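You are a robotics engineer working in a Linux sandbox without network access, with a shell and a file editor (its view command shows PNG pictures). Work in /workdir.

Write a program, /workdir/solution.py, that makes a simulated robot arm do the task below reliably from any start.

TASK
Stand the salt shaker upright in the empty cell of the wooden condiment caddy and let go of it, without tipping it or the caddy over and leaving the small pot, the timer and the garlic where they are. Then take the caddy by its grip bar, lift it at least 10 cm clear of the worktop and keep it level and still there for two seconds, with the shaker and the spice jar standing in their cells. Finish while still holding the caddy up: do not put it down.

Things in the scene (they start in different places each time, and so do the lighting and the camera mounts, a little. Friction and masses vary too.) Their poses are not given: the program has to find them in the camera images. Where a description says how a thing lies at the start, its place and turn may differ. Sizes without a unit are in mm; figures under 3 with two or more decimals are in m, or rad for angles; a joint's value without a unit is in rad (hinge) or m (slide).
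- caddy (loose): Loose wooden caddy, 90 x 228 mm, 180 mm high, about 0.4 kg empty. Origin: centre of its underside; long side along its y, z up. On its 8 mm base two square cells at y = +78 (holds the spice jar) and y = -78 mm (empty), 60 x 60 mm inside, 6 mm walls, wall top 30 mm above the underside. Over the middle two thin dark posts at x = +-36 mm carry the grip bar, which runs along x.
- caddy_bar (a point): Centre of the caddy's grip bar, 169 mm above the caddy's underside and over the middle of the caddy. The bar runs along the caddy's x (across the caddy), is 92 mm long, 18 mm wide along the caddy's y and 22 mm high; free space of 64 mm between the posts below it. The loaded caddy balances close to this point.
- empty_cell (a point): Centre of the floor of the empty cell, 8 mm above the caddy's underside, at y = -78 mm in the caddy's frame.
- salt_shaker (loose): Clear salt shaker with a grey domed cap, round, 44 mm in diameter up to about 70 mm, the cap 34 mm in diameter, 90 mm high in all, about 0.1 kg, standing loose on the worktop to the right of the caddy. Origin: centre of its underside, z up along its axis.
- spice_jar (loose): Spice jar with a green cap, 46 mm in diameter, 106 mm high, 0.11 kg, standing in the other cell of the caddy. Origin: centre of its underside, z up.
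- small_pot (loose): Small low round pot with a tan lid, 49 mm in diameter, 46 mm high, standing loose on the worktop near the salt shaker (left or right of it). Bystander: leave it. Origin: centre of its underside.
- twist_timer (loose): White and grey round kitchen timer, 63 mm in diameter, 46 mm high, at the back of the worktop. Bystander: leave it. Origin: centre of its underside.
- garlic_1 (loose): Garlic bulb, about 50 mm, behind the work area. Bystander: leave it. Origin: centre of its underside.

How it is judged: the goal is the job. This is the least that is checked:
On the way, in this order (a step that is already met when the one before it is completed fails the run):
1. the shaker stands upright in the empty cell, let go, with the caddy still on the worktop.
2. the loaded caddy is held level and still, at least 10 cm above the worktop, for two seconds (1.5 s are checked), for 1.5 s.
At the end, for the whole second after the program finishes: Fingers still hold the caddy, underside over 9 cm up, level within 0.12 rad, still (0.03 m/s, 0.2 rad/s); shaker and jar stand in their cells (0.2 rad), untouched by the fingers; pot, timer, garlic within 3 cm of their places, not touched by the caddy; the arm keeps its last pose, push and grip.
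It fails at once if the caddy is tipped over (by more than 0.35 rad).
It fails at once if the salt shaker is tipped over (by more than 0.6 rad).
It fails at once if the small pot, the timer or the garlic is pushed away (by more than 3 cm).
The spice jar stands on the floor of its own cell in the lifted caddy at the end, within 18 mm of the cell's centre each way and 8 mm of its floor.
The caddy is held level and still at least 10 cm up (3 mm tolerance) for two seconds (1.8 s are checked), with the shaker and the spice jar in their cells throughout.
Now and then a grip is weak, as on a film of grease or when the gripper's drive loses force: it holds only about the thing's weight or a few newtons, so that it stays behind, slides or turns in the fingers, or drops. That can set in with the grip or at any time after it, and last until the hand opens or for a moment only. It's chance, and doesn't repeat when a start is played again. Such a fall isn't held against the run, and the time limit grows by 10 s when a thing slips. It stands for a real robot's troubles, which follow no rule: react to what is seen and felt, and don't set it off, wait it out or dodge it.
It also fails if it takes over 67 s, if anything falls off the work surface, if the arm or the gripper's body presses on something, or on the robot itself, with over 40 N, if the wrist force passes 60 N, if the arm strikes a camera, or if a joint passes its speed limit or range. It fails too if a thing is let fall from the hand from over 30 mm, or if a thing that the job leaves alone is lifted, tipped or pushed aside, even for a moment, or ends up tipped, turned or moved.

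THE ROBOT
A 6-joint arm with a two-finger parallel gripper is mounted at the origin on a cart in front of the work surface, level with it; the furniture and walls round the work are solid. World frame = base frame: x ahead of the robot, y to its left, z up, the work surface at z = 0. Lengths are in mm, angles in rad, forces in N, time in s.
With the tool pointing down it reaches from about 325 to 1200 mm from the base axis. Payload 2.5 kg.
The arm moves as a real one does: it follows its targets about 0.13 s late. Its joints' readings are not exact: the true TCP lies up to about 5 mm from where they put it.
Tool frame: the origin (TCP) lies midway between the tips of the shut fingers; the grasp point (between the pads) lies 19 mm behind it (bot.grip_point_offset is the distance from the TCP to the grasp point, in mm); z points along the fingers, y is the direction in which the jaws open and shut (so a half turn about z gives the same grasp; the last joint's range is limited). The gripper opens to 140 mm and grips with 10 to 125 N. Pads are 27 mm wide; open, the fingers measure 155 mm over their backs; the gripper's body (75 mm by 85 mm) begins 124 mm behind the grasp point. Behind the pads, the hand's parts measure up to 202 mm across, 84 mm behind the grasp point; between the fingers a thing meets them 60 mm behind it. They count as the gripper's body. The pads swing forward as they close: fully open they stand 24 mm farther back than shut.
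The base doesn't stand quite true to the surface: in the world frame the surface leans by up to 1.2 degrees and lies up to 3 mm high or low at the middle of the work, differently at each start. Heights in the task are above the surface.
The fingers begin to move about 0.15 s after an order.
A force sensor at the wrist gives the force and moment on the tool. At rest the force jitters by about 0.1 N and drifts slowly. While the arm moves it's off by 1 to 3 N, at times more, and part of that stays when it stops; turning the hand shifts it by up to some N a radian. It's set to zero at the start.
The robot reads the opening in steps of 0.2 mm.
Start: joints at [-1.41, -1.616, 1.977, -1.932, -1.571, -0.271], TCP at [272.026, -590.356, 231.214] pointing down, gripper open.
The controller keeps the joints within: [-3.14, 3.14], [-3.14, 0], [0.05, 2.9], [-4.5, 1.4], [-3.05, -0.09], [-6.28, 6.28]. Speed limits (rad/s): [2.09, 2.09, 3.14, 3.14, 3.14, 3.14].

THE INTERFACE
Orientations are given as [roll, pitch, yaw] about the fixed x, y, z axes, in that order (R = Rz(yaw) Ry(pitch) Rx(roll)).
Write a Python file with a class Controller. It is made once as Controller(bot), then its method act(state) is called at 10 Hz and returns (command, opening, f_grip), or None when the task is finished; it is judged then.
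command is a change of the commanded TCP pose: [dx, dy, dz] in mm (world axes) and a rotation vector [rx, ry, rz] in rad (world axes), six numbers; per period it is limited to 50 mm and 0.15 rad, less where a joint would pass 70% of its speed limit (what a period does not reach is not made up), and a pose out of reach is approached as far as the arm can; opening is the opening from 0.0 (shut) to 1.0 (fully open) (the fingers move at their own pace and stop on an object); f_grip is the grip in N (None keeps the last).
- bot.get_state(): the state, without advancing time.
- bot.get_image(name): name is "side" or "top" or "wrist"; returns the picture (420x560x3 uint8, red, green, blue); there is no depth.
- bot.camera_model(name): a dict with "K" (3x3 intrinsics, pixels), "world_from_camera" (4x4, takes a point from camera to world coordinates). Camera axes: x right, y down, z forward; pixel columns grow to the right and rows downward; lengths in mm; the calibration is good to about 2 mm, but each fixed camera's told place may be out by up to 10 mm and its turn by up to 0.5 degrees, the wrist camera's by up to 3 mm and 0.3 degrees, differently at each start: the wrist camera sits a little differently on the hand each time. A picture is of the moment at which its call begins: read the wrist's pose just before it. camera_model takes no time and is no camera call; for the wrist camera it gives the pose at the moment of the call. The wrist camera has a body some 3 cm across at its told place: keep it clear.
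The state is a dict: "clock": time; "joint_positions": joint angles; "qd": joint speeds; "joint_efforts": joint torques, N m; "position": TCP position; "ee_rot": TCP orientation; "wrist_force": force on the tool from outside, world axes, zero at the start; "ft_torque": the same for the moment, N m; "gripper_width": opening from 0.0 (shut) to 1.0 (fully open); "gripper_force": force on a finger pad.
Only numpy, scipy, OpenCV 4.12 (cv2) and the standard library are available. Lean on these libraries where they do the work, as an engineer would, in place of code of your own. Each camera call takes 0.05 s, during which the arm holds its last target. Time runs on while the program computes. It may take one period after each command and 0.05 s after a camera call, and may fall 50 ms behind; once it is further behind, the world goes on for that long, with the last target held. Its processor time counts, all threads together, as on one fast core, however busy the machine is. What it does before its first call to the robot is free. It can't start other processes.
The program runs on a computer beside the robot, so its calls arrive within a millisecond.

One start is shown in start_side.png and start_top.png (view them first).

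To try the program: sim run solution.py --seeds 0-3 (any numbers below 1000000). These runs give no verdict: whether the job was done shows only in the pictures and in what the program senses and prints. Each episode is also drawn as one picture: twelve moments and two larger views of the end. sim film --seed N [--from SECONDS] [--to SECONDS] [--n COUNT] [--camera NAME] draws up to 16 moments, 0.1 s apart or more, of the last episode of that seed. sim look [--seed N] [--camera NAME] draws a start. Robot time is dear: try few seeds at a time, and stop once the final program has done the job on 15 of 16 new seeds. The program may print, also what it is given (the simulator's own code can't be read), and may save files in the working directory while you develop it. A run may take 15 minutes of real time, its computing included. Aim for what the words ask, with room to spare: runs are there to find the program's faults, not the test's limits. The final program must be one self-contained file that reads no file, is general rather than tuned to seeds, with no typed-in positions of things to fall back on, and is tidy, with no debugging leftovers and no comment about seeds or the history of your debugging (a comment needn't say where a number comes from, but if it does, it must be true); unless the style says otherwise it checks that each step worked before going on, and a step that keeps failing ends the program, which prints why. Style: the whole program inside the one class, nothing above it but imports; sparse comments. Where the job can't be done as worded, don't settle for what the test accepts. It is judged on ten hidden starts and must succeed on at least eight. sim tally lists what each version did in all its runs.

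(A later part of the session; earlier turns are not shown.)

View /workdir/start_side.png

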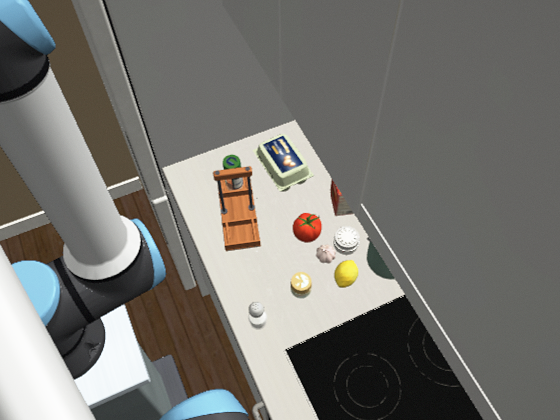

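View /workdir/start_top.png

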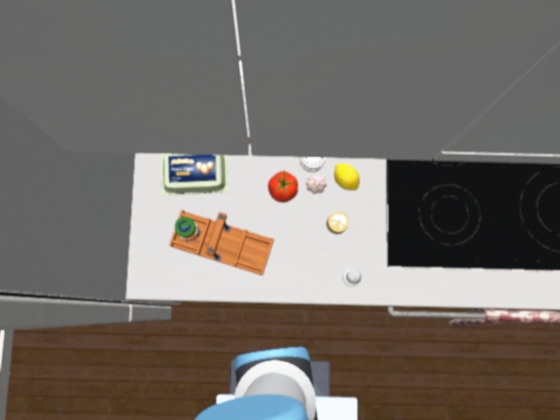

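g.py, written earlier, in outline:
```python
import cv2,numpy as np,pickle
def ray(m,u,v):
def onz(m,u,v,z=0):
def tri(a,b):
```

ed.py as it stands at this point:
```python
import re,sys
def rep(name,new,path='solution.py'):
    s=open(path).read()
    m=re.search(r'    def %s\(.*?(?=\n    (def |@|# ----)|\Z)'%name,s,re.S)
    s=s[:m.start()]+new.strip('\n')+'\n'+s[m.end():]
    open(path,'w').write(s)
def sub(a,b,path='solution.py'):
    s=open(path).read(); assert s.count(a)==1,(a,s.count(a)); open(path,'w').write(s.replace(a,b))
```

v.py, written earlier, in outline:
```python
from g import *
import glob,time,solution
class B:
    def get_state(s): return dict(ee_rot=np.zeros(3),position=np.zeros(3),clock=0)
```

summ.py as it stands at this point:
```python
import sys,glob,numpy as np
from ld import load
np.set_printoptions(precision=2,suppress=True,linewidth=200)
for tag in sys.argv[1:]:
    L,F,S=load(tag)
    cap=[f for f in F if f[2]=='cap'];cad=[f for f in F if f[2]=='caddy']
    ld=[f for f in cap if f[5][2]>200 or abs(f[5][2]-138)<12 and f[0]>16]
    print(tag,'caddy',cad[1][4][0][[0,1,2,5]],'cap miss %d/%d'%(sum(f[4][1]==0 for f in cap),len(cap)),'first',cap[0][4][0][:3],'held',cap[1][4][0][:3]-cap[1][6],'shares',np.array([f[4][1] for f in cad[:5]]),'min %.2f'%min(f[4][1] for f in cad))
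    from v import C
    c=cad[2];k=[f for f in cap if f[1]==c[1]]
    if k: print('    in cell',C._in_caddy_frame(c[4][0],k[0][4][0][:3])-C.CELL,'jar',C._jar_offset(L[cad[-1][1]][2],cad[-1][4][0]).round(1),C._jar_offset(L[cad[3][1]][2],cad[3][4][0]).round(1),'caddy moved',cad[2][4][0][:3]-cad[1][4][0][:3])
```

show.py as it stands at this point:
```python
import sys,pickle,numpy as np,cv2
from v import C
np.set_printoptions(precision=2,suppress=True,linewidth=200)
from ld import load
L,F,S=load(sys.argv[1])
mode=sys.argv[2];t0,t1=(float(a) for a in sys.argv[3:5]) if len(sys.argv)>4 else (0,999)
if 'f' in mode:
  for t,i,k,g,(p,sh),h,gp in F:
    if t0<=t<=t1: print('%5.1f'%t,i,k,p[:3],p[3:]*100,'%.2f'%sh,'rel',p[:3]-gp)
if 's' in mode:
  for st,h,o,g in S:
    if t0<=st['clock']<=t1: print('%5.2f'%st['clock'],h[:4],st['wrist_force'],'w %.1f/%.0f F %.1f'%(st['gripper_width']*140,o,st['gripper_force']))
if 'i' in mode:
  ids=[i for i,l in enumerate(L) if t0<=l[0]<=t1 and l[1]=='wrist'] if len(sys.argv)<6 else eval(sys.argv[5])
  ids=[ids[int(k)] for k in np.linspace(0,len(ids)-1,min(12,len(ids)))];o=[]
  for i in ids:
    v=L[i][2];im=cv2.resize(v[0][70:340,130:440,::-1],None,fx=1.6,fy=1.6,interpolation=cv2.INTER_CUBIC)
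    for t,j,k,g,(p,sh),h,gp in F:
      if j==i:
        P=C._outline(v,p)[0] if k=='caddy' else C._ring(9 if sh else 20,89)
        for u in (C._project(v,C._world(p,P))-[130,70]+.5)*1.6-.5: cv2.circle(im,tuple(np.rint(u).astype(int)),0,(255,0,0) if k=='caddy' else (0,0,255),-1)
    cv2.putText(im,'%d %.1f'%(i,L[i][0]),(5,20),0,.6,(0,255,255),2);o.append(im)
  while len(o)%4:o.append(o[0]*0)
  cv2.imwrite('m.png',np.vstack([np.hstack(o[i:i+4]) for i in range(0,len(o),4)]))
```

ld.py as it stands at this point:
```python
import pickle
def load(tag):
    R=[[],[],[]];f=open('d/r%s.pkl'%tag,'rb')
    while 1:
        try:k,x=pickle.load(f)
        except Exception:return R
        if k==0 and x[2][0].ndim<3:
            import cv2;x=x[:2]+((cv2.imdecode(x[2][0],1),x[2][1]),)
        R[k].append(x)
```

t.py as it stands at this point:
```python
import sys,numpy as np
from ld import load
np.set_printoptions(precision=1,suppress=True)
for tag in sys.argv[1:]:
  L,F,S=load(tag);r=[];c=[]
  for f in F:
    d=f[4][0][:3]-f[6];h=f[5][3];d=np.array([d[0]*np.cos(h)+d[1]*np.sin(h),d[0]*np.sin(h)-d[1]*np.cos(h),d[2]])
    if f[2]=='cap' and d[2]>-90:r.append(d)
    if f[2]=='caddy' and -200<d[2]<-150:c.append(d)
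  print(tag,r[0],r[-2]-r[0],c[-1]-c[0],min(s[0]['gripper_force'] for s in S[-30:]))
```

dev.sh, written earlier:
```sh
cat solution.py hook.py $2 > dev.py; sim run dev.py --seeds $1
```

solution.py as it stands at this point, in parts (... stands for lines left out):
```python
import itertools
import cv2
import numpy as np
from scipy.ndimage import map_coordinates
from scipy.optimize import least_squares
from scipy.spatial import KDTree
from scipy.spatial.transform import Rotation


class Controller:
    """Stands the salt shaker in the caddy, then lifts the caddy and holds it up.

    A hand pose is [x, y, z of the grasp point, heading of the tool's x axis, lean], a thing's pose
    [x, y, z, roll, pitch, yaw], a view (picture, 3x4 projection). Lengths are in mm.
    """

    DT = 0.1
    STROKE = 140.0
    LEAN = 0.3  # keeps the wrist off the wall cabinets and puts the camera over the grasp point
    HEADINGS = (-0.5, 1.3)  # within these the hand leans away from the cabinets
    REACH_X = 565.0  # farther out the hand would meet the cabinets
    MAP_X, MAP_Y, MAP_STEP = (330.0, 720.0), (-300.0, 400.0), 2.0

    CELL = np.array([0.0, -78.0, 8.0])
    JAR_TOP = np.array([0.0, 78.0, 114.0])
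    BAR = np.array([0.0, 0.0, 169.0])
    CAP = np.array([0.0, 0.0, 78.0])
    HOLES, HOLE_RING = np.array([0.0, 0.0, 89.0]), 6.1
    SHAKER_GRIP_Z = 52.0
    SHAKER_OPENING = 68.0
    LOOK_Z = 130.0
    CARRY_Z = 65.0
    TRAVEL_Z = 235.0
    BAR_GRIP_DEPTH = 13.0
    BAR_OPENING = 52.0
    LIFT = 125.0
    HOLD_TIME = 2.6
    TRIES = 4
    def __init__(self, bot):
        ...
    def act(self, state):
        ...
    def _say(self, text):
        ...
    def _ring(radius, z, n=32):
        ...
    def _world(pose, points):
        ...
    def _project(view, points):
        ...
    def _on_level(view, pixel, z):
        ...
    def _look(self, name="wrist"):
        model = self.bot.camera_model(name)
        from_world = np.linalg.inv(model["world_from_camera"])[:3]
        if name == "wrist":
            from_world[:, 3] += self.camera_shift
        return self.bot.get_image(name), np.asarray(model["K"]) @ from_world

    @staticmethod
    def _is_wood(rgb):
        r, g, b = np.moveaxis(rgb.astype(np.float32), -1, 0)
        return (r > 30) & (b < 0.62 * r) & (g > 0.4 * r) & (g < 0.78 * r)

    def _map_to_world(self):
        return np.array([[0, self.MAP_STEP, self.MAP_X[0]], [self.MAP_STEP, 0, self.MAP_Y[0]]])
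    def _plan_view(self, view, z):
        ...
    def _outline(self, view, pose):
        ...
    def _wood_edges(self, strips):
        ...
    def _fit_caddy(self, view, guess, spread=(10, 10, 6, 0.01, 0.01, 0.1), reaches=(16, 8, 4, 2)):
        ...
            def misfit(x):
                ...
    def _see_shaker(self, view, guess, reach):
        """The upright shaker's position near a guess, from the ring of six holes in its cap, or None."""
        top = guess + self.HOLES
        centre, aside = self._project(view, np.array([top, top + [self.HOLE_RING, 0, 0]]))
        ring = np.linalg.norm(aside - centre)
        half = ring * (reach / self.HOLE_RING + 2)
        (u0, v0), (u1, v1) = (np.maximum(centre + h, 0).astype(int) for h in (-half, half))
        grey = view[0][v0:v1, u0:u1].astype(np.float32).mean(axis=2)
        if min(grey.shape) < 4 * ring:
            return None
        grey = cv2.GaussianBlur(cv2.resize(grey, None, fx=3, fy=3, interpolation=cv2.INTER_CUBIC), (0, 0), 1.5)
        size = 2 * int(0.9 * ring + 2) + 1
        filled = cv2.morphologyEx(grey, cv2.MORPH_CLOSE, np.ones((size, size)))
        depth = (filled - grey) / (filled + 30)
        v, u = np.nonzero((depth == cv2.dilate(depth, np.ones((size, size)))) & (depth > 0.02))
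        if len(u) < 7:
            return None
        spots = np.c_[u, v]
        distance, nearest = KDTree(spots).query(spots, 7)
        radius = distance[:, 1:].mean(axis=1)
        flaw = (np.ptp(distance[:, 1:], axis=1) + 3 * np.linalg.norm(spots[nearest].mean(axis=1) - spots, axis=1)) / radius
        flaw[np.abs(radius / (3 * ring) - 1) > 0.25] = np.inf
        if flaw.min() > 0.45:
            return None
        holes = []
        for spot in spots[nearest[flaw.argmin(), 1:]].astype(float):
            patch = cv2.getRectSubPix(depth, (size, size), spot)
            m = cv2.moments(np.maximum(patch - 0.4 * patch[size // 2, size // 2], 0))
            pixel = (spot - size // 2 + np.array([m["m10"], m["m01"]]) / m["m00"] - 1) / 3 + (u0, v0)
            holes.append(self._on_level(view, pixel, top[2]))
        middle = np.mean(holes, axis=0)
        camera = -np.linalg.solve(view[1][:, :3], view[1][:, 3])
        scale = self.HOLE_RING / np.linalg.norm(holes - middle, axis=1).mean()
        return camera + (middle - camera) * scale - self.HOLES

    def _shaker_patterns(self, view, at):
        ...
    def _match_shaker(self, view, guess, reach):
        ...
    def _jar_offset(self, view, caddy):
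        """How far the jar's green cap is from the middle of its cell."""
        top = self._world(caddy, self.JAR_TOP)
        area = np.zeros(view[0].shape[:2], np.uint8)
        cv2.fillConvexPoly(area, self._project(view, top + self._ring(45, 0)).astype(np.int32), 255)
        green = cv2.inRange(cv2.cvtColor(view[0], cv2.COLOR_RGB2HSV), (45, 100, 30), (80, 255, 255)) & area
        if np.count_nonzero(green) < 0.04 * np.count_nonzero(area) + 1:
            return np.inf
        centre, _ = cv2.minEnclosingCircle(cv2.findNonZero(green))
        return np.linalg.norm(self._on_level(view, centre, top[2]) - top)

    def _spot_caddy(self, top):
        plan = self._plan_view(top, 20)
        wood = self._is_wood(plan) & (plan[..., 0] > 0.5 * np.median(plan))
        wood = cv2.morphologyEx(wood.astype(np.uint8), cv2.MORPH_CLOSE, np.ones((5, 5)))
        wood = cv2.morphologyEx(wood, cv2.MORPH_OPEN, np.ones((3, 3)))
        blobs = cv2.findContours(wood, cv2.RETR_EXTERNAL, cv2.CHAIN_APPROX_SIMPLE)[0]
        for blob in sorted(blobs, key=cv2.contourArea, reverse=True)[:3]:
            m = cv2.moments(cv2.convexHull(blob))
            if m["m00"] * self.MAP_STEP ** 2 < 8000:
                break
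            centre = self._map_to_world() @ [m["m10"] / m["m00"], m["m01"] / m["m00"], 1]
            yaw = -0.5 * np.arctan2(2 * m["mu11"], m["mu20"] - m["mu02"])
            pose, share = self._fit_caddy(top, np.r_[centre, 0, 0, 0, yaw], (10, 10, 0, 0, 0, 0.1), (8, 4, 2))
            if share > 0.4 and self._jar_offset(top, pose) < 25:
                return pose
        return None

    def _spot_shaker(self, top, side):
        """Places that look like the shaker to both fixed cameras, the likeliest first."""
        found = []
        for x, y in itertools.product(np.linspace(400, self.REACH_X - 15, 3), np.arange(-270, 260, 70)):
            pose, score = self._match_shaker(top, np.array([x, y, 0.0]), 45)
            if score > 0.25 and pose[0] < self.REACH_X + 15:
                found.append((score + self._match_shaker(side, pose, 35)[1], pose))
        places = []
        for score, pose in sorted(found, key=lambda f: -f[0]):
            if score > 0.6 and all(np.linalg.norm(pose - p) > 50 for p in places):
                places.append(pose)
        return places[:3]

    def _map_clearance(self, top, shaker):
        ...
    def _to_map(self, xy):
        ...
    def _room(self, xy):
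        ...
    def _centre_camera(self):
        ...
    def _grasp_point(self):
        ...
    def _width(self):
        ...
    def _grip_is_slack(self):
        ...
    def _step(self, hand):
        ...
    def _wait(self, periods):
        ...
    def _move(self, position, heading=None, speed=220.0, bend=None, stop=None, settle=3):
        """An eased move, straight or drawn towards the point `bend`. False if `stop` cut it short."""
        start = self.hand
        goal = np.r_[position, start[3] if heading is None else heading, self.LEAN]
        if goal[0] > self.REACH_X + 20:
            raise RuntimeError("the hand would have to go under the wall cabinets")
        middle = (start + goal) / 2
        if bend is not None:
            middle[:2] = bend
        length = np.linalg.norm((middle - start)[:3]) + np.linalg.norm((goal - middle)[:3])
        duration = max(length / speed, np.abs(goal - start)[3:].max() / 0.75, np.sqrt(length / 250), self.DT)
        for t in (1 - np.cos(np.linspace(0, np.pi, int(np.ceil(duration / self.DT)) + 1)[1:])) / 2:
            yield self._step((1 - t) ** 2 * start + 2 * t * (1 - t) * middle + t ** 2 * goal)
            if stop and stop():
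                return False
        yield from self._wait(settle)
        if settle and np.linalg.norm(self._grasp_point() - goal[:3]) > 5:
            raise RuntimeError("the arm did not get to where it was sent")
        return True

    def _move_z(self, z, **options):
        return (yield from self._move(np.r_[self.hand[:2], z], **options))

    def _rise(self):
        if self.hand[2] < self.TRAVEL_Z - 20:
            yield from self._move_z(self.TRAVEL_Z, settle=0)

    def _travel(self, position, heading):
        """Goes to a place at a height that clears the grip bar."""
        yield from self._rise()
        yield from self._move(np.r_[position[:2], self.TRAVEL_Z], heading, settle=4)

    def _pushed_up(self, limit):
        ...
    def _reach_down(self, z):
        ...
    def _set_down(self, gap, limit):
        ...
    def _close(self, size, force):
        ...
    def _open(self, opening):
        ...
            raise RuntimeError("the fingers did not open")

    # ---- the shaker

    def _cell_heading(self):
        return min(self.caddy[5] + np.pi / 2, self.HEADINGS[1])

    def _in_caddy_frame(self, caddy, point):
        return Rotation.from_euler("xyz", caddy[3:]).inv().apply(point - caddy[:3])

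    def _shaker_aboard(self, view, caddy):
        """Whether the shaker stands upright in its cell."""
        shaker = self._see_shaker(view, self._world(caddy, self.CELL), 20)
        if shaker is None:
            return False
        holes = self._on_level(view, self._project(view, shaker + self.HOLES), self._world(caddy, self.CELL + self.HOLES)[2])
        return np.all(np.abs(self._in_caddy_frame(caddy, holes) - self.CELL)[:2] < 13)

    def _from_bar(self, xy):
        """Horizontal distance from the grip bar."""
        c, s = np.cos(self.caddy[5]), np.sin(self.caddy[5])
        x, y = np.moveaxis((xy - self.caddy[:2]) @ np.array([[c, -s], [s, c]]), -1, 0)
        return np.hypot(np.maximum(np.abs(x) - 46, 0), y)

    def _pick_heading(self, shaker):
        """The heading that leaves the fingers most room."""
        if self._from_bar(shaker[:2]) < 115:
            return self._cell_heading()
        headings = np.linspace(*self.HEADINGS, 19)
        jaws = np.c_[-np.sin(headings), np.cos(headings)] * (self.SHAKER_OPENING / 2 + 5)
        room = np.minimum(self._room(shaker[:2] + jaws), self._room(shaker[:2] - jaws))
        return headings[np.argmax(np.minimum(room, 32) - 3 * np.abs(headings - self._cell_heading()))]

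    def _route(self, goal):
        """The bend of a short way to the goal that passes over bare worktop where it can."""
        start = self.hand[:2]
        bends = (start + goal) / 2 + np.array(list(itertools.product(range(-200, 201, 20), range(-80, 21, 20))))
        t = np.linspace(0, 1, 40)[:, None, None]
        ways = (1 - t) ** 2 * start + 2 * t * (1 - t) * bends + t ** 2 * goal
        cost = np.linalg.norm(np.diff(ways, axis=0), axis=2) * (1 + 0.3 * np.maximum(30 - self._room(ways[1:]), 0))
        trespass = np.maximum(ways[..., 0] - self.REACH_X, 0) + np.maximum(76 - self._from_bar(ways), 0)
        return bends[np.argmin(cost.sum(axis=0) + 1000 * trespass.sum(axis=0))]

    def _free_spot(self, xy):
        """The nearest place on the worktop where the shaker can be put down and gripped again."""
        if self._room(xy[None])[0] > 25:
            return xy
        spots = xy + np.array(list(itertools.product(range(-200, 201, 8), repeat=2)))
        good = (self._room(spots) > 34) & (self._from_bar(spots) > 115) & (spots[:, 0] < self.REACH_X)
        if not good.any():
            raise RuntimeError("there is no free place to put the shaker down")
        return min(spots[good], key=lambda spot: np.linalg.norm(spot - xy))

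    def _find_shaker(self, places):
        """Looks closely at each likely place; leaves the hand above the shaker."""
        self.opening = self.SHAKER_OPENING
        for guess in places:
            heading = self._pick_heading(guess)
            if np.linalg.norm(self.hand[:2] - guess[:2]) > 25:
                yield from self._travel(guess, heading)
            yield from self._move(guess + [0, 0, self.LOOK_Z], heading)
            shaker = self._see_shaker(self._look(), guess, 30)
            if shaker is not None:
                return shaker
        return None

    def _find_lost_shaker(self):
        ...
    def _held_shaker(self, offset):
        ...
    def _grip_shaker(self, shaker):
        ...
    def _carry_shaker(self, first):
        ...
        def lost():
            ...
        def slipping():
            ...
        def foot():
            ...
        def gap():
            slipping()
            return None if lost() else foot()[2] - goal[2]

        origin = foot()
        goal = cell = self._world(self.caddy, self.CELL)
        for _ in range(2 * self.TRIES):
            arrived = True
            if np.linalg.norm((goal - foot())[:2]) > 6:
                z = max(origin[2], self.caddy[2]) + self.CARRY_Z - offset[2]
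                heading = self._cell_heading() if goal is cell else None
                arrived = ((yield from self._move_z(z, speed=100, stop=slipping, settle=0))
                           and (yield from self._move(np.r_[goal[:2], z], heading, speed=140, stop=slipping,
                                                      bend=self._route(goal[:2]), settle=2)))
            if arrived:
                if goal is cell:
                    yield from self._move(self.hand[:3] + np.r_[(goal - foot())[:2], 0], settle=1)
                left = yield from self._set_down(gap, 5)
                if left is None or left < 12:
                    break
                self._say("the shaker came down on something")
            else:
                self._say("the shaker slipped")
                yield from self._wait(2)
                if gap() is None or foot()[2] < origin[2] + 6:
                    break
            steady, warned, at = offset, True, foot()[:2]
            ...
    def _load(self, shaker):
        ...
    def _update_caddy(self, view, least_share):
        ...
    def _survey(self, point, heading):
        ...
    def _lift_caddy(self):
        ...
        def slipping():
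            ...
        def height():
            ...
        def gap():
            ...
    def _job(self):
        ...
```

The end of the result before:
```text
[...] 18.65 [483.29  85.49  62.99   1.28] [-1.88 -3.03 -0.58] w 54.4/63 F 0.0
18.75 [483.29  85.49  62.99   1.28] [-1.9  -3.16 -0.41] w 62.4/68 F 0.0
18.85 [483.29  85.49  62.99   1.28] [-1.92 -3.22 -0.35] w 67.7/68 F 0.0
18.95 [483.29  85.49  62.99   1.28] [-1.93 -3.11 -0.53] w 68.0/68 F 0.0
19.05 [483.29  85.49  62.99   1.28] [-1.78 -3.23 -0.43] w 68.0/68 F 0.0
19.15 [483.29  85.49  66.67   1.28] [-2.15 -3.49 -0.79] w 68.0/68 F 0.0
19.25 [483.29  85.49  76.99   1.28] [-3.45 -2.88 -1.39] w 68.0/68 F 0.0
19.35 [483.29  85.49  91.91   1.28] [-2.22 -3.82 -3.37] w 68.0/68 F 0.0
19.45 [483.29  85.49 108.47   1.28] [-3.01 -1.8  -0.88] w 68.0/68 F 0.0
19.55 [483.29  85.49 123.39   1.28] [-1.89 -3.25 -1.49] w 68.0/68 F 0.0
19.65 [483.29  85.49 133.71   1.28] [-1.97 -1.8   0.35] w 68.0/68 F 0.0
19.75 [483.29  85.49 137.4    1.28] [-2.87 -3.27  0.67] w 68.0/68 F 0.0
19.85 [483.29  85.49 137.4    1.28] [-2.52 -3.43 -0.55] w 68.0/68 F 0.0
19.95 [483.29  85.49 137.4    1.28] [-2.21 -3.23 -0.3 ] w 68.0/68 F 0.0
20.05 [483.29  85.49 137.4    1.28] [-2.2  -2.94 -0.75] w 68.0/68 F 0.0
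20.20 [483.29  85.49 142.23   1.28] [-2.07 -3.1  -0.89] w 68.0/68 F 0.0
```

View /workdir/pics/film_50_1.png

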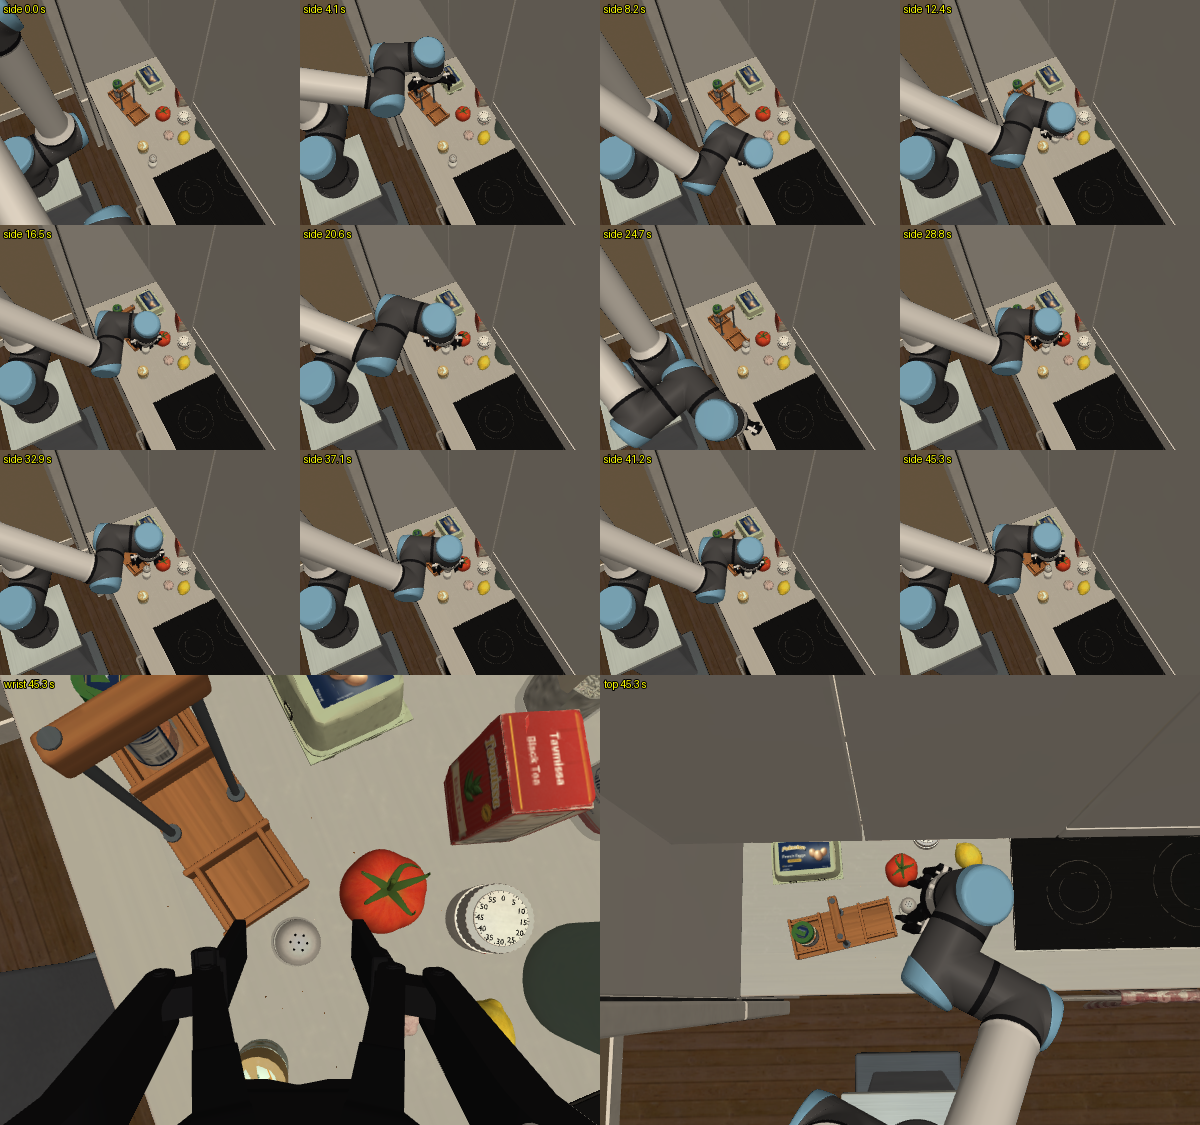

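```bash
cd /workdir; python3 -c "
from g import *
d=pickle.load(open('d/p0.pkl','rb'));t=d['top'][0];s=d['side'][0]
print(tri(ray(t,438.5,164),ray(s,367,199)),tri(ray(t,446,156.5),ray(s,369.5,191)),tri(ray(t,255.3,162.5),ray(s,280,88)))
"; cat > e10.py <<'E'
from ed import *
sub("    REACH_X = 565.0  # farther out the hand would meet the cabinets\n",
"    REACH_X, HIGH_REACH_X = 560.0, 510.0  # how far out the hand may go, low down and at travel height\n")
sub("if goal[0] > self.REACH_X + 20:","if goal[0] > self.REACH_X + 10:")
sub("pose[0] < self.REACH_X + 15","pose[0] < self.REACH_X + 20")
sub("            yield from self._move_z(self.TRAVEL_Z, settle=0)\n","            yield from self._move(self._above(self.hand), settle=0)\n")
sub("self._move(np.r_[position[:2], self.TRAVEL_Z], heading, settle=4)","self._move(self._above(position), heading, settle=4)")
sub("    def _rise(self):\n","    def _above(self, position):\n        return np.array([min(position[0], self.HIGH_REACH_X), position[1], self.TRAVEL_Z])\n\n    def _rise(self):\n")
sub("ways[..., 0] - self.REACH_X, 0)","ways[..., 0] - self.REACH_X + 20, 0)")
rep('_pick_heading','''
    def _finger_room(self, xy, heading):
        jaws = np.c_[-np.sin(heading), np.cos(heading)] * (self.SHAKER_OPENING / 2 + 5)
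        return np.minimum(self._room(xy + jaws), self._room(xy - jaws))

    def _pick_heading(self, shaker):
        """The heading that leaves most room for the fingers, and for the wrist before the cabinets."""
        if self._from_bar(shaker[:2]) < 115:
            return self._cell_heading()
        headings = np.linspace(*self.HEADINGS, 19)
        wrist_x = shaker[0] - 340 * np.sin(self.LEAN) * np.cos(headings)
        merit = (np.minimum(self._finger_room(shaker[:2], headings), 32) - 0.5 * np.maximum(wrist_x - 500, 0)
                 - 3 * np.abs(headings - self._cell_heading()))
        return headings[np.argmax(merit)]
''')
rep('_free_spot','''
    def _free_spot(self, xy):
        """The nearest place on the worktop where the shaker can be put down and gripped again."""
        spots = xy + np.array(list(itertools.product(range(-200, 201, 8), repeat=2)))
        good = ((self._room(spots) > 26) & (self._finger_room(spots, self.hand[3]) > 15)
                & (self._from_bar(spots) > 115) & (spots[:, 0] < self.REACH_X - 15))
        if not good.any():
            raise RuntimeError("there is no free place to put the shaker down")
        return min(spots[good], key=lambda spot: np.linalg.norm(spot - xy))
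''')
sub('''        flaw = (np.ptp(distance[:, 1:], axis=1) + 3 * np.linalg.norm(spots[nearest].mean(axis=1) - spots, axis=1)) / radius
''','''        off_centre = np.linalg.norm(spots[nearest].mean(axis=1) - spots, axis=1)
        flaw = (np.ptp(distance[:, 1:], axis=1) + 3 * off_centre) / radius
''')
sub('''        holes = self._on_level(view, self._project(view, shaker + self.HOLES), self._world(caddy, self.CELL + self.HOLES)[2])
        return np.all(np.abs(self._in_caddy_frame(caddy, holes) - self.CELL)[:2] < 13)
''','''        level = self._world(caddy, self.CELL + self.HOLES)[2]
        holes = self._on_level(view, self._project(view, shaker + self.HOLES), level)
        local = Rotation.from_euler("xyz", caddy[3:]).inv().apply(holes - caddy[:3])
        return np.all(np.abs(local - self.CELL)[:2] < 13)
''')
sub('''    def _in_caddy_frame(self, caddy, point):
        return Rotation.from_euler("xyz", caddy[3:]).inv().apply(point - caddy[:3])

''','')
sub('''a thing's pose
    [x, y, z, roll, pitch, yaw], a view''','''the caddy's pose
    [x, y, z, roll, pitch, yaw], a view''')
E
python3 e10.py; cat > v4.py <<'E'
from v import *
G=pickle.load(open('gt.pkl','rb'))
for f in sorted(G):
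    d=pickle.load(open(f,'rb'));top=V(*d['top']);side=V(*d['side']);P=C._spot_shaker(top,side)
    C.caddy=C._spot_caddy(top);C.top_error=np.zeros(3);C.clearance=C._map_clearance(top,P[0]);h=C._pick_heading(P[0])
    print(f,len(P),np.linalg.norm(P[0][:2]-G[f][:2]).round(1),P[0][:2],round(h,2),C._finger_room(P[0][:2],h),C.caddy[[0,1,5]])
E
python3 v4.py; sed -n 300,440p solution.py; awk 'length>120' solution.py
```

```text
[ 590.301 -220.548  473.821] [ 592.257 -224.366  502.171] [592.042  78.37  458.918]
d/p0.pkl 2 1.8 [ 413.215 -141.425] 0.2 [35.467] [498.474 159.037  -0.301]
d/p1.pkl 1 1.4 [ 471.914 -161.305] 1.3 [32.262] [499.643 165.16    0.213]
d/p1403079.pkl 2 1.1 [411.078 -66.591] 0.7 [31.954] [428.339 179.327  -0.471]
d/p1404748.pkl 1 0.8 [ 406.679 -110.479] 0.3 [29.153] [470.934 202.234  -0.2  ]
d/p1404768.pkl 1 0.3 [ 496.925 -139.94 ] 1.3 [33.346] [498.792 143.713  -0.071]
d/p1405818.pkl 1 1.9 [522.462  48.238] 1.0 [28.721] [445.151 214.549   0.228]
d/p1412107.pkl 1 2.1 [ 434.497 -111.603] 0.8 [33.245] [447.189 188.908   0.121]
d/p1420569.pkl 1 0.9 [531.458  17.094] 1.2 [36.76] [525.207 187.548  -0.059]
d/p1425694.pkl 1 1.3 [ 435.895 -173.766] 1.3 [23.802] [439.702  50.227  -0.188]
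d/p1426649.pkl 1 1.3 [438.564  21.774] 1.3 [32.985] [503.876 208.491  -0.257]
d/p1429484.pkl 1 1.9 [ 485.604 -107.072] 1.3 [59.504] [438.382  99.473  -0.064]
d/p1431315.pkl 1 1.7 [ 467.952 -129.817] 1.2 [44.913] [460.952 240.165  -0.325]
d/p1434666.pkl 2 0.7 [ 474.336 -159.961] 0.6 [34.035] [493.954 135.774  -0.186]
d/p1435225.pkl 1 1.4 [ 433.806 -127.745] 1.3 [32.227] [443.811 221.389  -0.125]
d/p1437944.pkl 2 1.2 [476.505 -30.156] 0.6 [31.8] [467.923 204.181  -0.491]
d/p1443043.pkl 2 1.1 [472.412 -15.235] 1.3 [73.364] [458.103 190.264  -0.257]
d/p1443984.pkl 1 0.9 [ 484.794 -103.056] 0.3 [33.318] [453.36  206.601  -0.088]
d/p1444356.pkl 1 0.6 [437.662 -88.686] 0.0 [20.794] [472.653  87.536  -0.251]
d/p1444892.pkl 1 1.7 [ 398.084 -161.725] 0.1 [32.19] [482.358  70.683   0.06 ]
d/p1451990.pkl 1 2.4 [ 431.053 -111.788] 0.0 [34.947] [491.604 118.265  -0.434]
    def _map_clearance(self, top, shaker):
        """Distance from each place to anything that is neither bare worktop nor the shaker."""
        plan = cv2.GaussianBlur(self._plan_view(top, 35), (0, 0), 1).astype(np.float32)
        rough = cv2.morphologyEx(plan, cv2.MORPH_GRADIENT, np.ones((3, 3))).max(axis=2)
        worktop = np.median(plan, axis=(0, 1))
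        taken = (rough > 0.05 * worktop.mean()) | (np.abs(plan - worktop).max(axis=2) > 0.3 * worktop.mean())
        taken = taken.astype(np.uint8)
        seen_at = self._on_level(top, self._project(top, shaker + [0, 0, 50]), 35)
        centre = np.rint(self._to_map(seen_at[:2])).astype(int)
        cv2.circle(taken, (int(centre[0]), int(centre[1])), int(34 / self.MAP_STEP), 0, -1)
        taken = cv2.morphologyEx(taken, cv2.MORPH_CLOSE, np.ones((9, 9)))
        return cv2.distanceTransform(1 - taken, cv2.DIST_L2, 5) * self.MAP_STEP

    def _to_map(self, xy):
        return (xy[..., ::-1] - [self.MAP_Y[0], self.MAP_X[0]]) / self.MAP_STEP

    def _room(self, xy):
        cells = np.moveaxis(self._to_map(xy - self.top_error[:2])[..., ::-1], -1, 0)
        return map_coordinates(self.clearance, cells, order=1)

    def _centre_camera(self):
        """Corrects the wrist camera's sideways place from where it sees the open fingertips."""
        view = self._look()
        tool = np.r_[self.state["position"], self.state["ee_rot"]]
        grey = view[0].astype(np.float32).max(axis=2)
        steps = np.arange(-13, 13.1, 0.25)
        offsets = []
        for side in (-1, 1):
            tip = self._world(tool, np.array([[x, side * self.STROKE / 2, -24] for x in range(-8, 9, 2)]))
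            grid = self._project(view, tip)[:, None] + steps[:, None] * [-side, 0]
            profile = cv2.remap(grey, grid.astype(np.float32), None, cv2.INTER_LINEAR).mean(axis=0)
            offsets.append(-side * steps[np.argmax(profile > profile[0] + 12)])
        if abs(offsets[0] - offsets[1]) < 12 and abs(np.mean(offsets)) < 8:
            depth = view[1][2] @ np.r_[tip.mean(axis=0), 1]
            self.camera_shift[0] += np.mean(offsets) * depth / self.bot.camera_model("wrist")["K"][0][0]

    # ---- motion

    def _grasp_point(self):
        state = self.bot.get_state()
        return self._world(np.r_[state["position"], state["ee_rot"]], np.array([0, 0, -self.bot.grip_point_offset]))

    def _width(self):
        return self.state["gripper_width"] * self.STROKE

    def _grip_is_slack(self):
        return self.state["gripper_force"] < 0.3 * self.grip

    def _step(self, hand):
        turns = [Rotation.from_euler("xyz", [np.pi, -h[4], h[3]]) for h in (self.hand, hand)]
        tips = [h[:3] + r.apply([0, 0, self.bot.grip_point_offset]) for h, r in zip((self.hand, hand), turns)]
        self.hand = hand
        return np.r_[tips[1] - tips[0], (turns[1] * turns[0].inv()).as_rotvec()]

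    def _wait(self, periods):
        for _ in range(periods):
            yield np.zeros(6)

    def _move(self, position, heading=None, speed=220.0, bend=None, stop=None, settle=3):
        """An eased move, straight or drawn towards the point `bend`. False if `stop` cut it short."""
        start = self.hand
        goal = np.r_[position, start[3] if heading is None else heading, self.LEAN]
        if goal[0] > self.REACH_X + 10:
            raise RuntimeError("the hand would have to go under the wall cabinets")
        middle = (start + goal) / 2
        if bend is not None:
            middle[:2] = bend
        length = np.linalg.norm((middle - start)[:3]) + np.linalg.norm((goal - middle)[:3])
        duration = max(length / speed, np.abs(goal - start)[3:].max() / 0.75, np.sqrt(length / 250), self.DT)
        for t in (1 - np.cos(np.linspace(0, np.pi, int(np.ceil(duration / self.DT)) + 1)[1:])) / 2:
            yield self._step((1 - t) ** 2 * start + 2 * t * (1 - t) * middle + t ** 2 * goal)
            if stop and stop():
                return False
        yield from self._wait(settle)
        if settle and np.linalg.norm(self._grasp_point() - goal[:3]) > 5:
            raise RuntimeError("the arm did not get to where it was sent")
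        return True

    def _move_z(self, z, **options):
        return (yield from self._move(np.r_[self.hand[:2], z], **options))

    def _above(self, position):
        return np.array([min(position[0], self.HIGH_REACH_X), position[1], self.TRAVEL_Z])

    def _rise(self):
        if self.hand[2] < self.TRAVEL_Z - 20:
            yield from self._move(self._above(self.hand), settle=0)

    def _travel(self, position, heading):
        """Goes to a place at a height that clears the grip bar."""
        yield from self._rise()
        yield from self._move(self._above(position), heading, settle=4)

    def _pushed_up(self, limit):
        """A test for the upward force on the hand having grown by `limit` from now."""
        rest = np.median(self.recent_push)
        return lambda: self.state["wrist_force"][2] - rest > limit

    def _reach_down(self, z):
        """Lowers the open hand; backs out and returns False if it meets something."""
        start = self.hand[2]
        if (yield from self._move_z(z, speed=60, stop=self._pushed_up(8))):
            return True
        yield from self._move_z(start)
        return False

    def _set_down(self, gap, limit):
        """Lowers what is held until it bears on something. Returns the gap that was left then.

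        `gap` measures the thing's height above its support, and is None once it has left the hand.
        """
        touched = self._pushed_up(limit)
        step, spare = 0.0, 11.0
        while True:
            ahead = self._grasp_point()[2] - self.hand[2]
            left = gap()
            if left is None or touched() or spare < 0:
                break
            step = min(step + 4, np.interp(left - ahead, (6, 12, 28, 55), (0.8, 2.2, 2.2, 14)))
            spare -= step * (left < 4)
            yield self._step(self.hand - [0, 0, step, 0, 0])
        yield self._step(np.r_[self.hand[:2], self._grasp_point()[2], self.hand[3:]])
        return left

    def _close(self, size, force):
        """Closes gently; True if a thing of about the given size is firmly between the pads."""
        self.grip = 15.0
        while self.opening > size - 8:
            self.opening -= 5
            yield from self._wait(1)
        self.opening, self.grip = 0.0, force
        yield from self._wait(5)
        return size - 9 < self._width() < size + 4 and not self._grip_is_slack()

    def _open(self, opening):
        self.opening = self._width()
        while self.opening < opening:
            self.opening = min(self.opening + 8, opening)
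            yield from self._wait(1)
        yield from self._wait(3)
        if self._width() < opening - 6:
```

```bash
cd /workdir; for s in 18 19 20 21 22 23 24 25 26 27; do p=$(sim look --seed $s --camera top | awk '{print $2}'); python3 -c "
import cv2,glob,pickle,numpy as np
a=cv2.imread('$p')[...,::-1].astype(float)
print($s,min((np.abs(pickle.load(open(f,'rb'))['top'][1]-a).mean().round(1),f) for f in glob.glob('d/p*.pkl')))"; done
```

```text
18 (np.float64(0.9), 'd/p1426649.pkl')
19 (np.float64(0.9), 'd/p1431315.pkl')
20 (np.float64(0.9), 'd/p1434666.pkl')
21 (np.float64(0.9), 'd/p1451990.pkl')
22 (np.float64(0.9), 'd/p1444892.pkl')
23 (np.float64(0.9), 'd/p1437944.pkl')
24 (np.float64(0.9), 'd/p1412107.pkl')
25 (np.float64(0.9), 'd/p1429484.pkl')
26 (np.float64(0.9), 'd/p1425694.pkl')
27 (np.float64(0.9), 'd/p1444356.pkl')
```

```bash
cd /workdir; sh dev.sh 19-20 | grep -v drawn; sh dev.sh 27 | grep -v drawn; python3 summ.py 1431315 1434666 1444356; python3 show.py 1434666 i
```

View /workdir/m.png

```text
seed 19: ran (34.3 s)
  peaks (forces smoothed over 0.04 s; joint_speed as a share of its limit): {'wrist_N': 16.88, 'joint_speed': 0.5}
  printed:
    tag 1431315
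    set down gap 0.765538801767593
     21.1 s  the shaker stands in its cell
     33.0 s  holding the loaded caddy 123 mm up, 0.011 rad off level
    shift [-0.313  0.     0.   ] toperr [-5.909 -6.945 -3.673]
seed 20: ran (32.1 s)
  peaks (forces smoothed over 0.04 s; joint_speed as a share of its limit): {'wrist_N': 16.73, 'joint_speed': 0.49}
  printed:
    tag 1434666
    set down gap 1.3485169620762276
     18.9 s  the shaker stands in its cell
     30.8 s  holding the loaded caddy 123 mm up, 0.008 rad off level
    shift [1.173 0.    0.   ] toperr [ 3.453 11.973 -4.942]
2 run
seed 27: ran (33.5 s)
  peaks (forces smoothed over 0.04 s; joint_speed as a share of its limit): {'wrist_N': 25.19, 'joint_speed': 0.49}
  printed:
    tag 1444356
    set down gap 1.1548793713930223
     20.2 s  the shaker stands in its cell
     32.1 s  holding the loaded caddy 123 mm up, 0.013 rad off level
    shift [3.128 0.    0.   ] toperr [-3.166  5.989 -4.07 ]
1 run
1431315 caddy [455.04 233.19  -3.67  -0.33] cap miss 0/79 first [ 464.19 -142.79   -8.48] held [  3.02   0.33 -50.38] shares [0.84 0.79 0.71 0.81 0.47] min 0.43
Traceback (most recent call last):
  File "/workdir/summ.py", line 11, in <module>
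    if k: print('    in cell',C._in_caddy_frame(c[4][0],k[0][4][0][:3])-C.CELL,'jar',C._jar_offset(L[cad[-1][1]][2],cad[-1][4][0]).round(1),C._jar_offset(L[cad[3][1]][2],cad[3][4][0]).round(1),'caddy moved',cad[2][4][0][:3]-cad[1][4][0][:3])
                              ^^^^^^^^^^^^^^^^^
AttributeError: 'Controller' object has no attribute '_in_caddy_frame'
```

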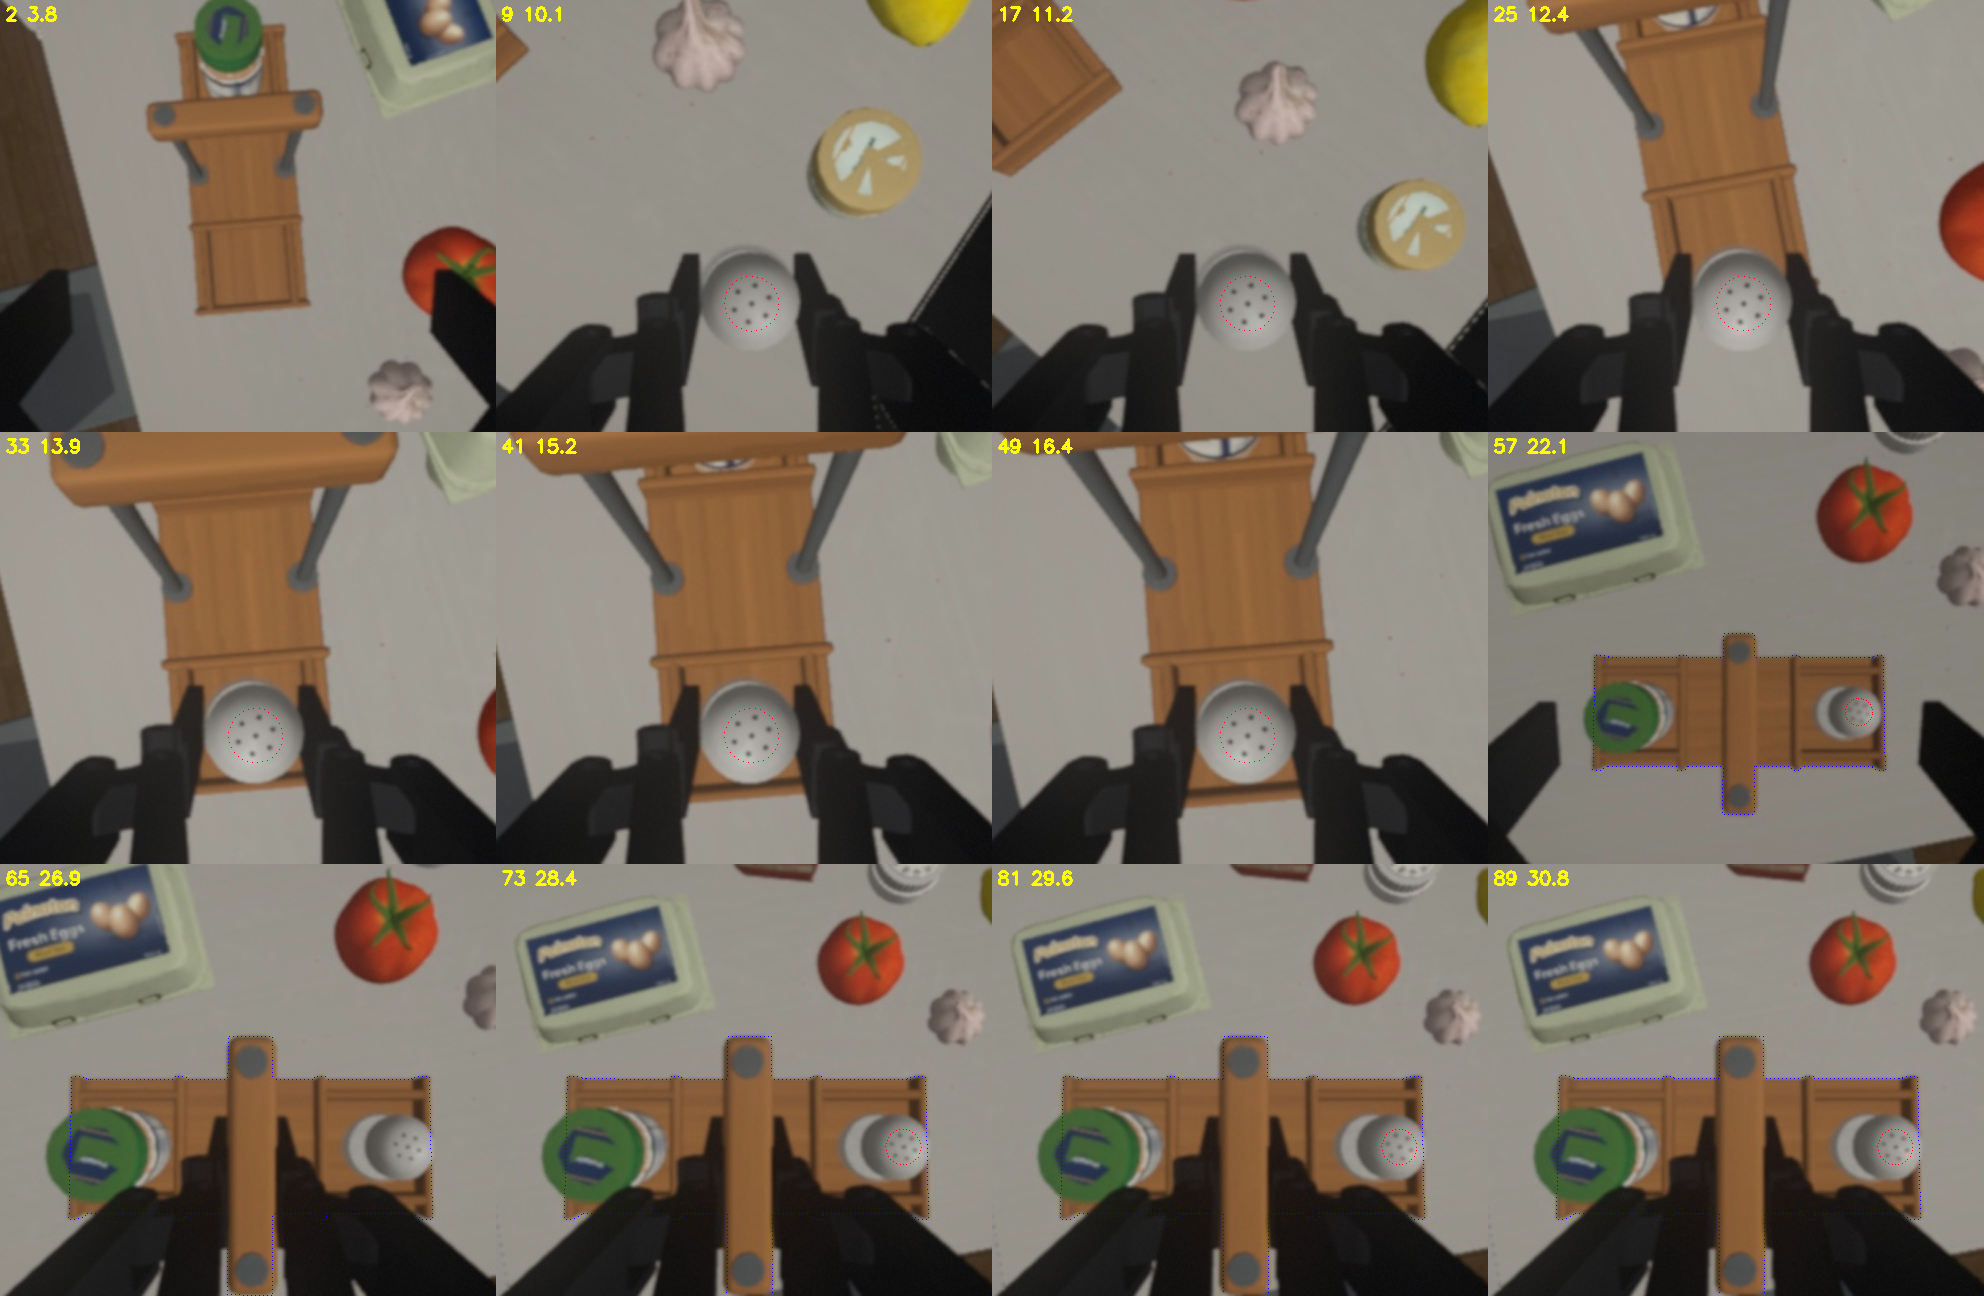

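```bash
cd /workdir; cat > t.py <<'E'
from v import *
from ld import load
T={'none':lambda a:a,'dark':lambda a:a*.6,'bright':lambda a:a*1.35,'haze':lambda a:a*.9+22,'blur':lambda a:cv2.GaussianBlur(a,(0,0),.7),'noise':lambda a:a+np.random.randn(*a.shape)*3,'warm':lambda a:a*[1.08,1,.88],'cool':lambda a:a*[.9,1,1.1]}
D=[load(t) for t in '1431315 1434666 1444356 1435225 1420569 1404748 1443043 1404768'.split()]
for n,f in T.items():
  sh=[];ho=[];jar=[];far=[];sp=0
  for L,F,S in D:
    W=lambda i:(np.clip(f(L[i][2][0].astype(np.float32)),0,255).astype(np.uint8),L[i][2][1])
    cad=[x for x in F if x[2]=='caddy'];cap=[x for x in F if x[2]=='cap']
    for x in (cad[1],cad[3],cad[-1]): sh.append(C._fit_caddy(W(x[1]),x[4][0]+[2,2,0,0,0,0])[1])
    for x in (cap[0],cap[5],cap[-1]): ho.append(C._see_shaker(W(x[1]),x[3],30) is not None)
    far.append(C._shaker_aboard(W(cad[3][1]),cad[3][4][0]))
    for x in (cad[3],cad[-1]): jar.append(C._jar_offset(W(x[1]),x[4][0]))
    P=C._spot_shaker(W(0),W(1));sp+=C._spot_caddy(W(0)) is not None and len(P)>0 and np.linalg.norm(P[0]-cap[0][4][0][:3])<35
  print(n,np.reshape(sh,(-1,3)).min(0),np.mean(ho),np.mean(far),round(max(jar),1),sp)
E
python3 t.py
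```

```text
none [0.714 0.77  0.383] 1.0 1.0 inf 8
dark [0.71  0.758 0.372] 1.0 1.0 7.8 8
bright [0.715 0.766 0.404] 1.0 1.0 8.3 8
haze [0.579 0.677 0.322] 1.0 1.0 inf 4
blur [0.708 0.762 0.372] 1.0 0.875 inf 8
noise [0.682 0.769 0.404] 1.0 1.0 11.5 8
warm [0.753 0.794 0.416] 1.0 1.0 4.6 8
cool [0.    0.236 0.056] 1.0 1.0 inf 6
```

```bash
cd /workdir; cat > t2.py <<'E'
from v import *
from ld import load
def med(v,P):
    u=C._project(v,P).astype(int);return np.median(v[0][u[:,1],u[:,0]],0)
def row(v,c):
    w=med(v,C._world(c,np.array([[x,y,8.] for x in range(-20,21,5) for y in range(-38,-25,4)])))
    g=med(v,C._world(c,C.JAR_TOP+C._ring(18.5,0)));h=cv2.cvtColor(np.uint8([[g]]),cv2.COLOR_RGB2HSV)[0,0]
    return np.r_[w[0],w[1]/w[0],w[2]/w[0],h,C._jar_offset(v,c)]
for t in '1431315 1434666 1444356 1435225 1420569 1404748 1443043 1404768 1440005 1434733 1441364 1428571 1408504'.split():
    L,F,S=load(t);cad=[x for x in F if x[2]=='caddy']
    print(t,*[row(L[x[1]][2],x[4][0]).round(2) for x in (cad[3],cad[-1])])
A=[]
for f in sorted(glob.glob('d/p*.pkl')):
    top=V(*pickle.load(open(f,'rb'))['top']);A.append(row(top,C._spot_caddy(top)))
print(np.min(A,0),np.max(A,0))
E
python3 t2.py
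```

```text
1431315 [161.    0.7   0.4  50.   91.  112.    inf] [ 67.     0.68   0.49  53.   111.   122.     0.86]
1434666 [124.     0.67   0.4   51.   123.    89.     4.41] [ 91.5    0.69   0.43  52.   118.    99.     4.53]
1444356 [155.5    0.69   0.41  54.   129.   101.     2.85] [ 25.     1.     1.    54.   128.   112.     3.37]
1435225 [135.     0.68   0.39  54.   134.    99.     2.5 ] [ 78.5    0.66   0.43  53.   132.   112.     3.23]
1420569 [138.     0.69   0.4   53.   114.    94.     3.  ] [ 43.5    0.78   0.67  53.   121.   112.     2.55]
1404748 [139.     0.68   0.42  51.   110.    97.     3.49] [ 76.5    0.69   0.49  52.   118.   110.     4.59]
1443043 [150.     0.7    0.43  51.   108.    97.     4.15] [145.5    0.69   0.44  52.   118.   110.     4.82]
1404768 [125.5    0.71   0.41  55.   129.    93.     2.53] [ 26.5    0.96   0.87  56.   125.   114.     2.2 ]
1440005 [137.     0.69   0.38  54.   135.    98.     0.66] [ 47.     0.7    0.54  54.   130.   112.     0.72]
1434733 [148.5    0.71   0.41  55.   126.   107.     3.39] [ 27.     0.96   0.94  56.   122.   125.     3.61]
1441364 [151.     0.7    0.41  54.   133.   100.     2.67] [ 29.     0.95   1.07  54.   128.   118.     2.67]
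1428571 [178.     0.74   0.43  53.   130.   122.     4.03] [ 88.5    0.67   0.38  53.   130.   118.     2.86]
1408504 [169.5    0.72   0.44  53.   116.   112.     1.91] [ 53.     0.77   0.69  53.   125.   126.     2.9 ]
[146.      0.592   0.296  52.    100.     89.      0.333] [227.      0.691   0.435  57.    150.    135.      5.602]
```

```bash
cd /workdir; cat > e11.py <<'E'
from ed import *
sub("def _is_wood(rgb):","def _is_wood(rgb, most_green=0.88):")
sub("(b < 0.62 * r) & (g > 0.4 * r) & (g < 0.78 * r)","(b < 0.68 * r) & (g > 0.4 * r) & (g < most_green * r)")
sub("wood = self._is_wood(plan) &","wood = self._is_wood(plan, 0.8) &")
sub('''        green = cv2.inRange(cv2.cvtColor(view[0], cv2.COLOR_RGB2HSV), (45, 100, 30), (80, 255, 255)) & area
''','''        r, g, b = cv2.split(view[0])
        green = area * (g > 1.15 * np.maximum(r, b) + 6)
''')
E
python3 e11.py; python3 t.py; python3 v4.py | cut -c1-30 | paste - - - -
```

```text
none [0.754 0.787 0.41 ] 1.0 1.0 4.3 8
dark [0.741 0.786 0.403] 1.0 1.0 4.5 8
bright [0.752 0.787 0.419] 1.0 1.0 4.4 8
haze [0.716 0.778 0.392] 1.0 1.0 4.5 8
blur [0.741 0.794 0.403] 1.0 0.875 4.6 8
noise [0.753 0.79  0.412] 1.0 1.0 13.0 8
warm [0.767 0.794 0.413] 1.0 1.0 4.6 8
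cool [0.667 0.745 0.376] 1.0 1.0 4.7 6
d/p0.pkl 2 1.8 [ 413.215 -141.	d/p1.pkl 1 1.4 [ 471.914 -161.	d/p1403079.pkl 2 1.1 [411.078 	d/p1404748.pkl 1 0.8 [ 406.679
d/p1404768.pkl 1 0.3 [ 496.925	d/p1405818.pkl 1 1.9 [522.462 	d/p1412107.pkl 1 2.1 [ 434.497	d/p1420569.pkl 1 0.9 [531.458 
d/p1425694.pkl 1 1.3 [ 435.895	d/p1426649.pkl 1 1.3 [438.564 	d/p1429484.pkl 1 1.9 [ 485.604	d/p1431315.pkl 1 1.7 [ 467.952
d/p1434666.pkl 2 0.7 [ 474.336	d/p1435225.pkl 1 1.4 [ 433.806	d/p1437944.pkl 2 1.2 [476.505 	d/p1443043.pkl 2 1.1 [472.412 
d/p1443984.pkl 1 0.9 [ 484.794	d/p1444356.pkl 1 0.6 [437.662 	d/p1444892.pkl 1 1.7 [ 398.084	d/p1451990.pkl 1 2.4 [ 431.053
```

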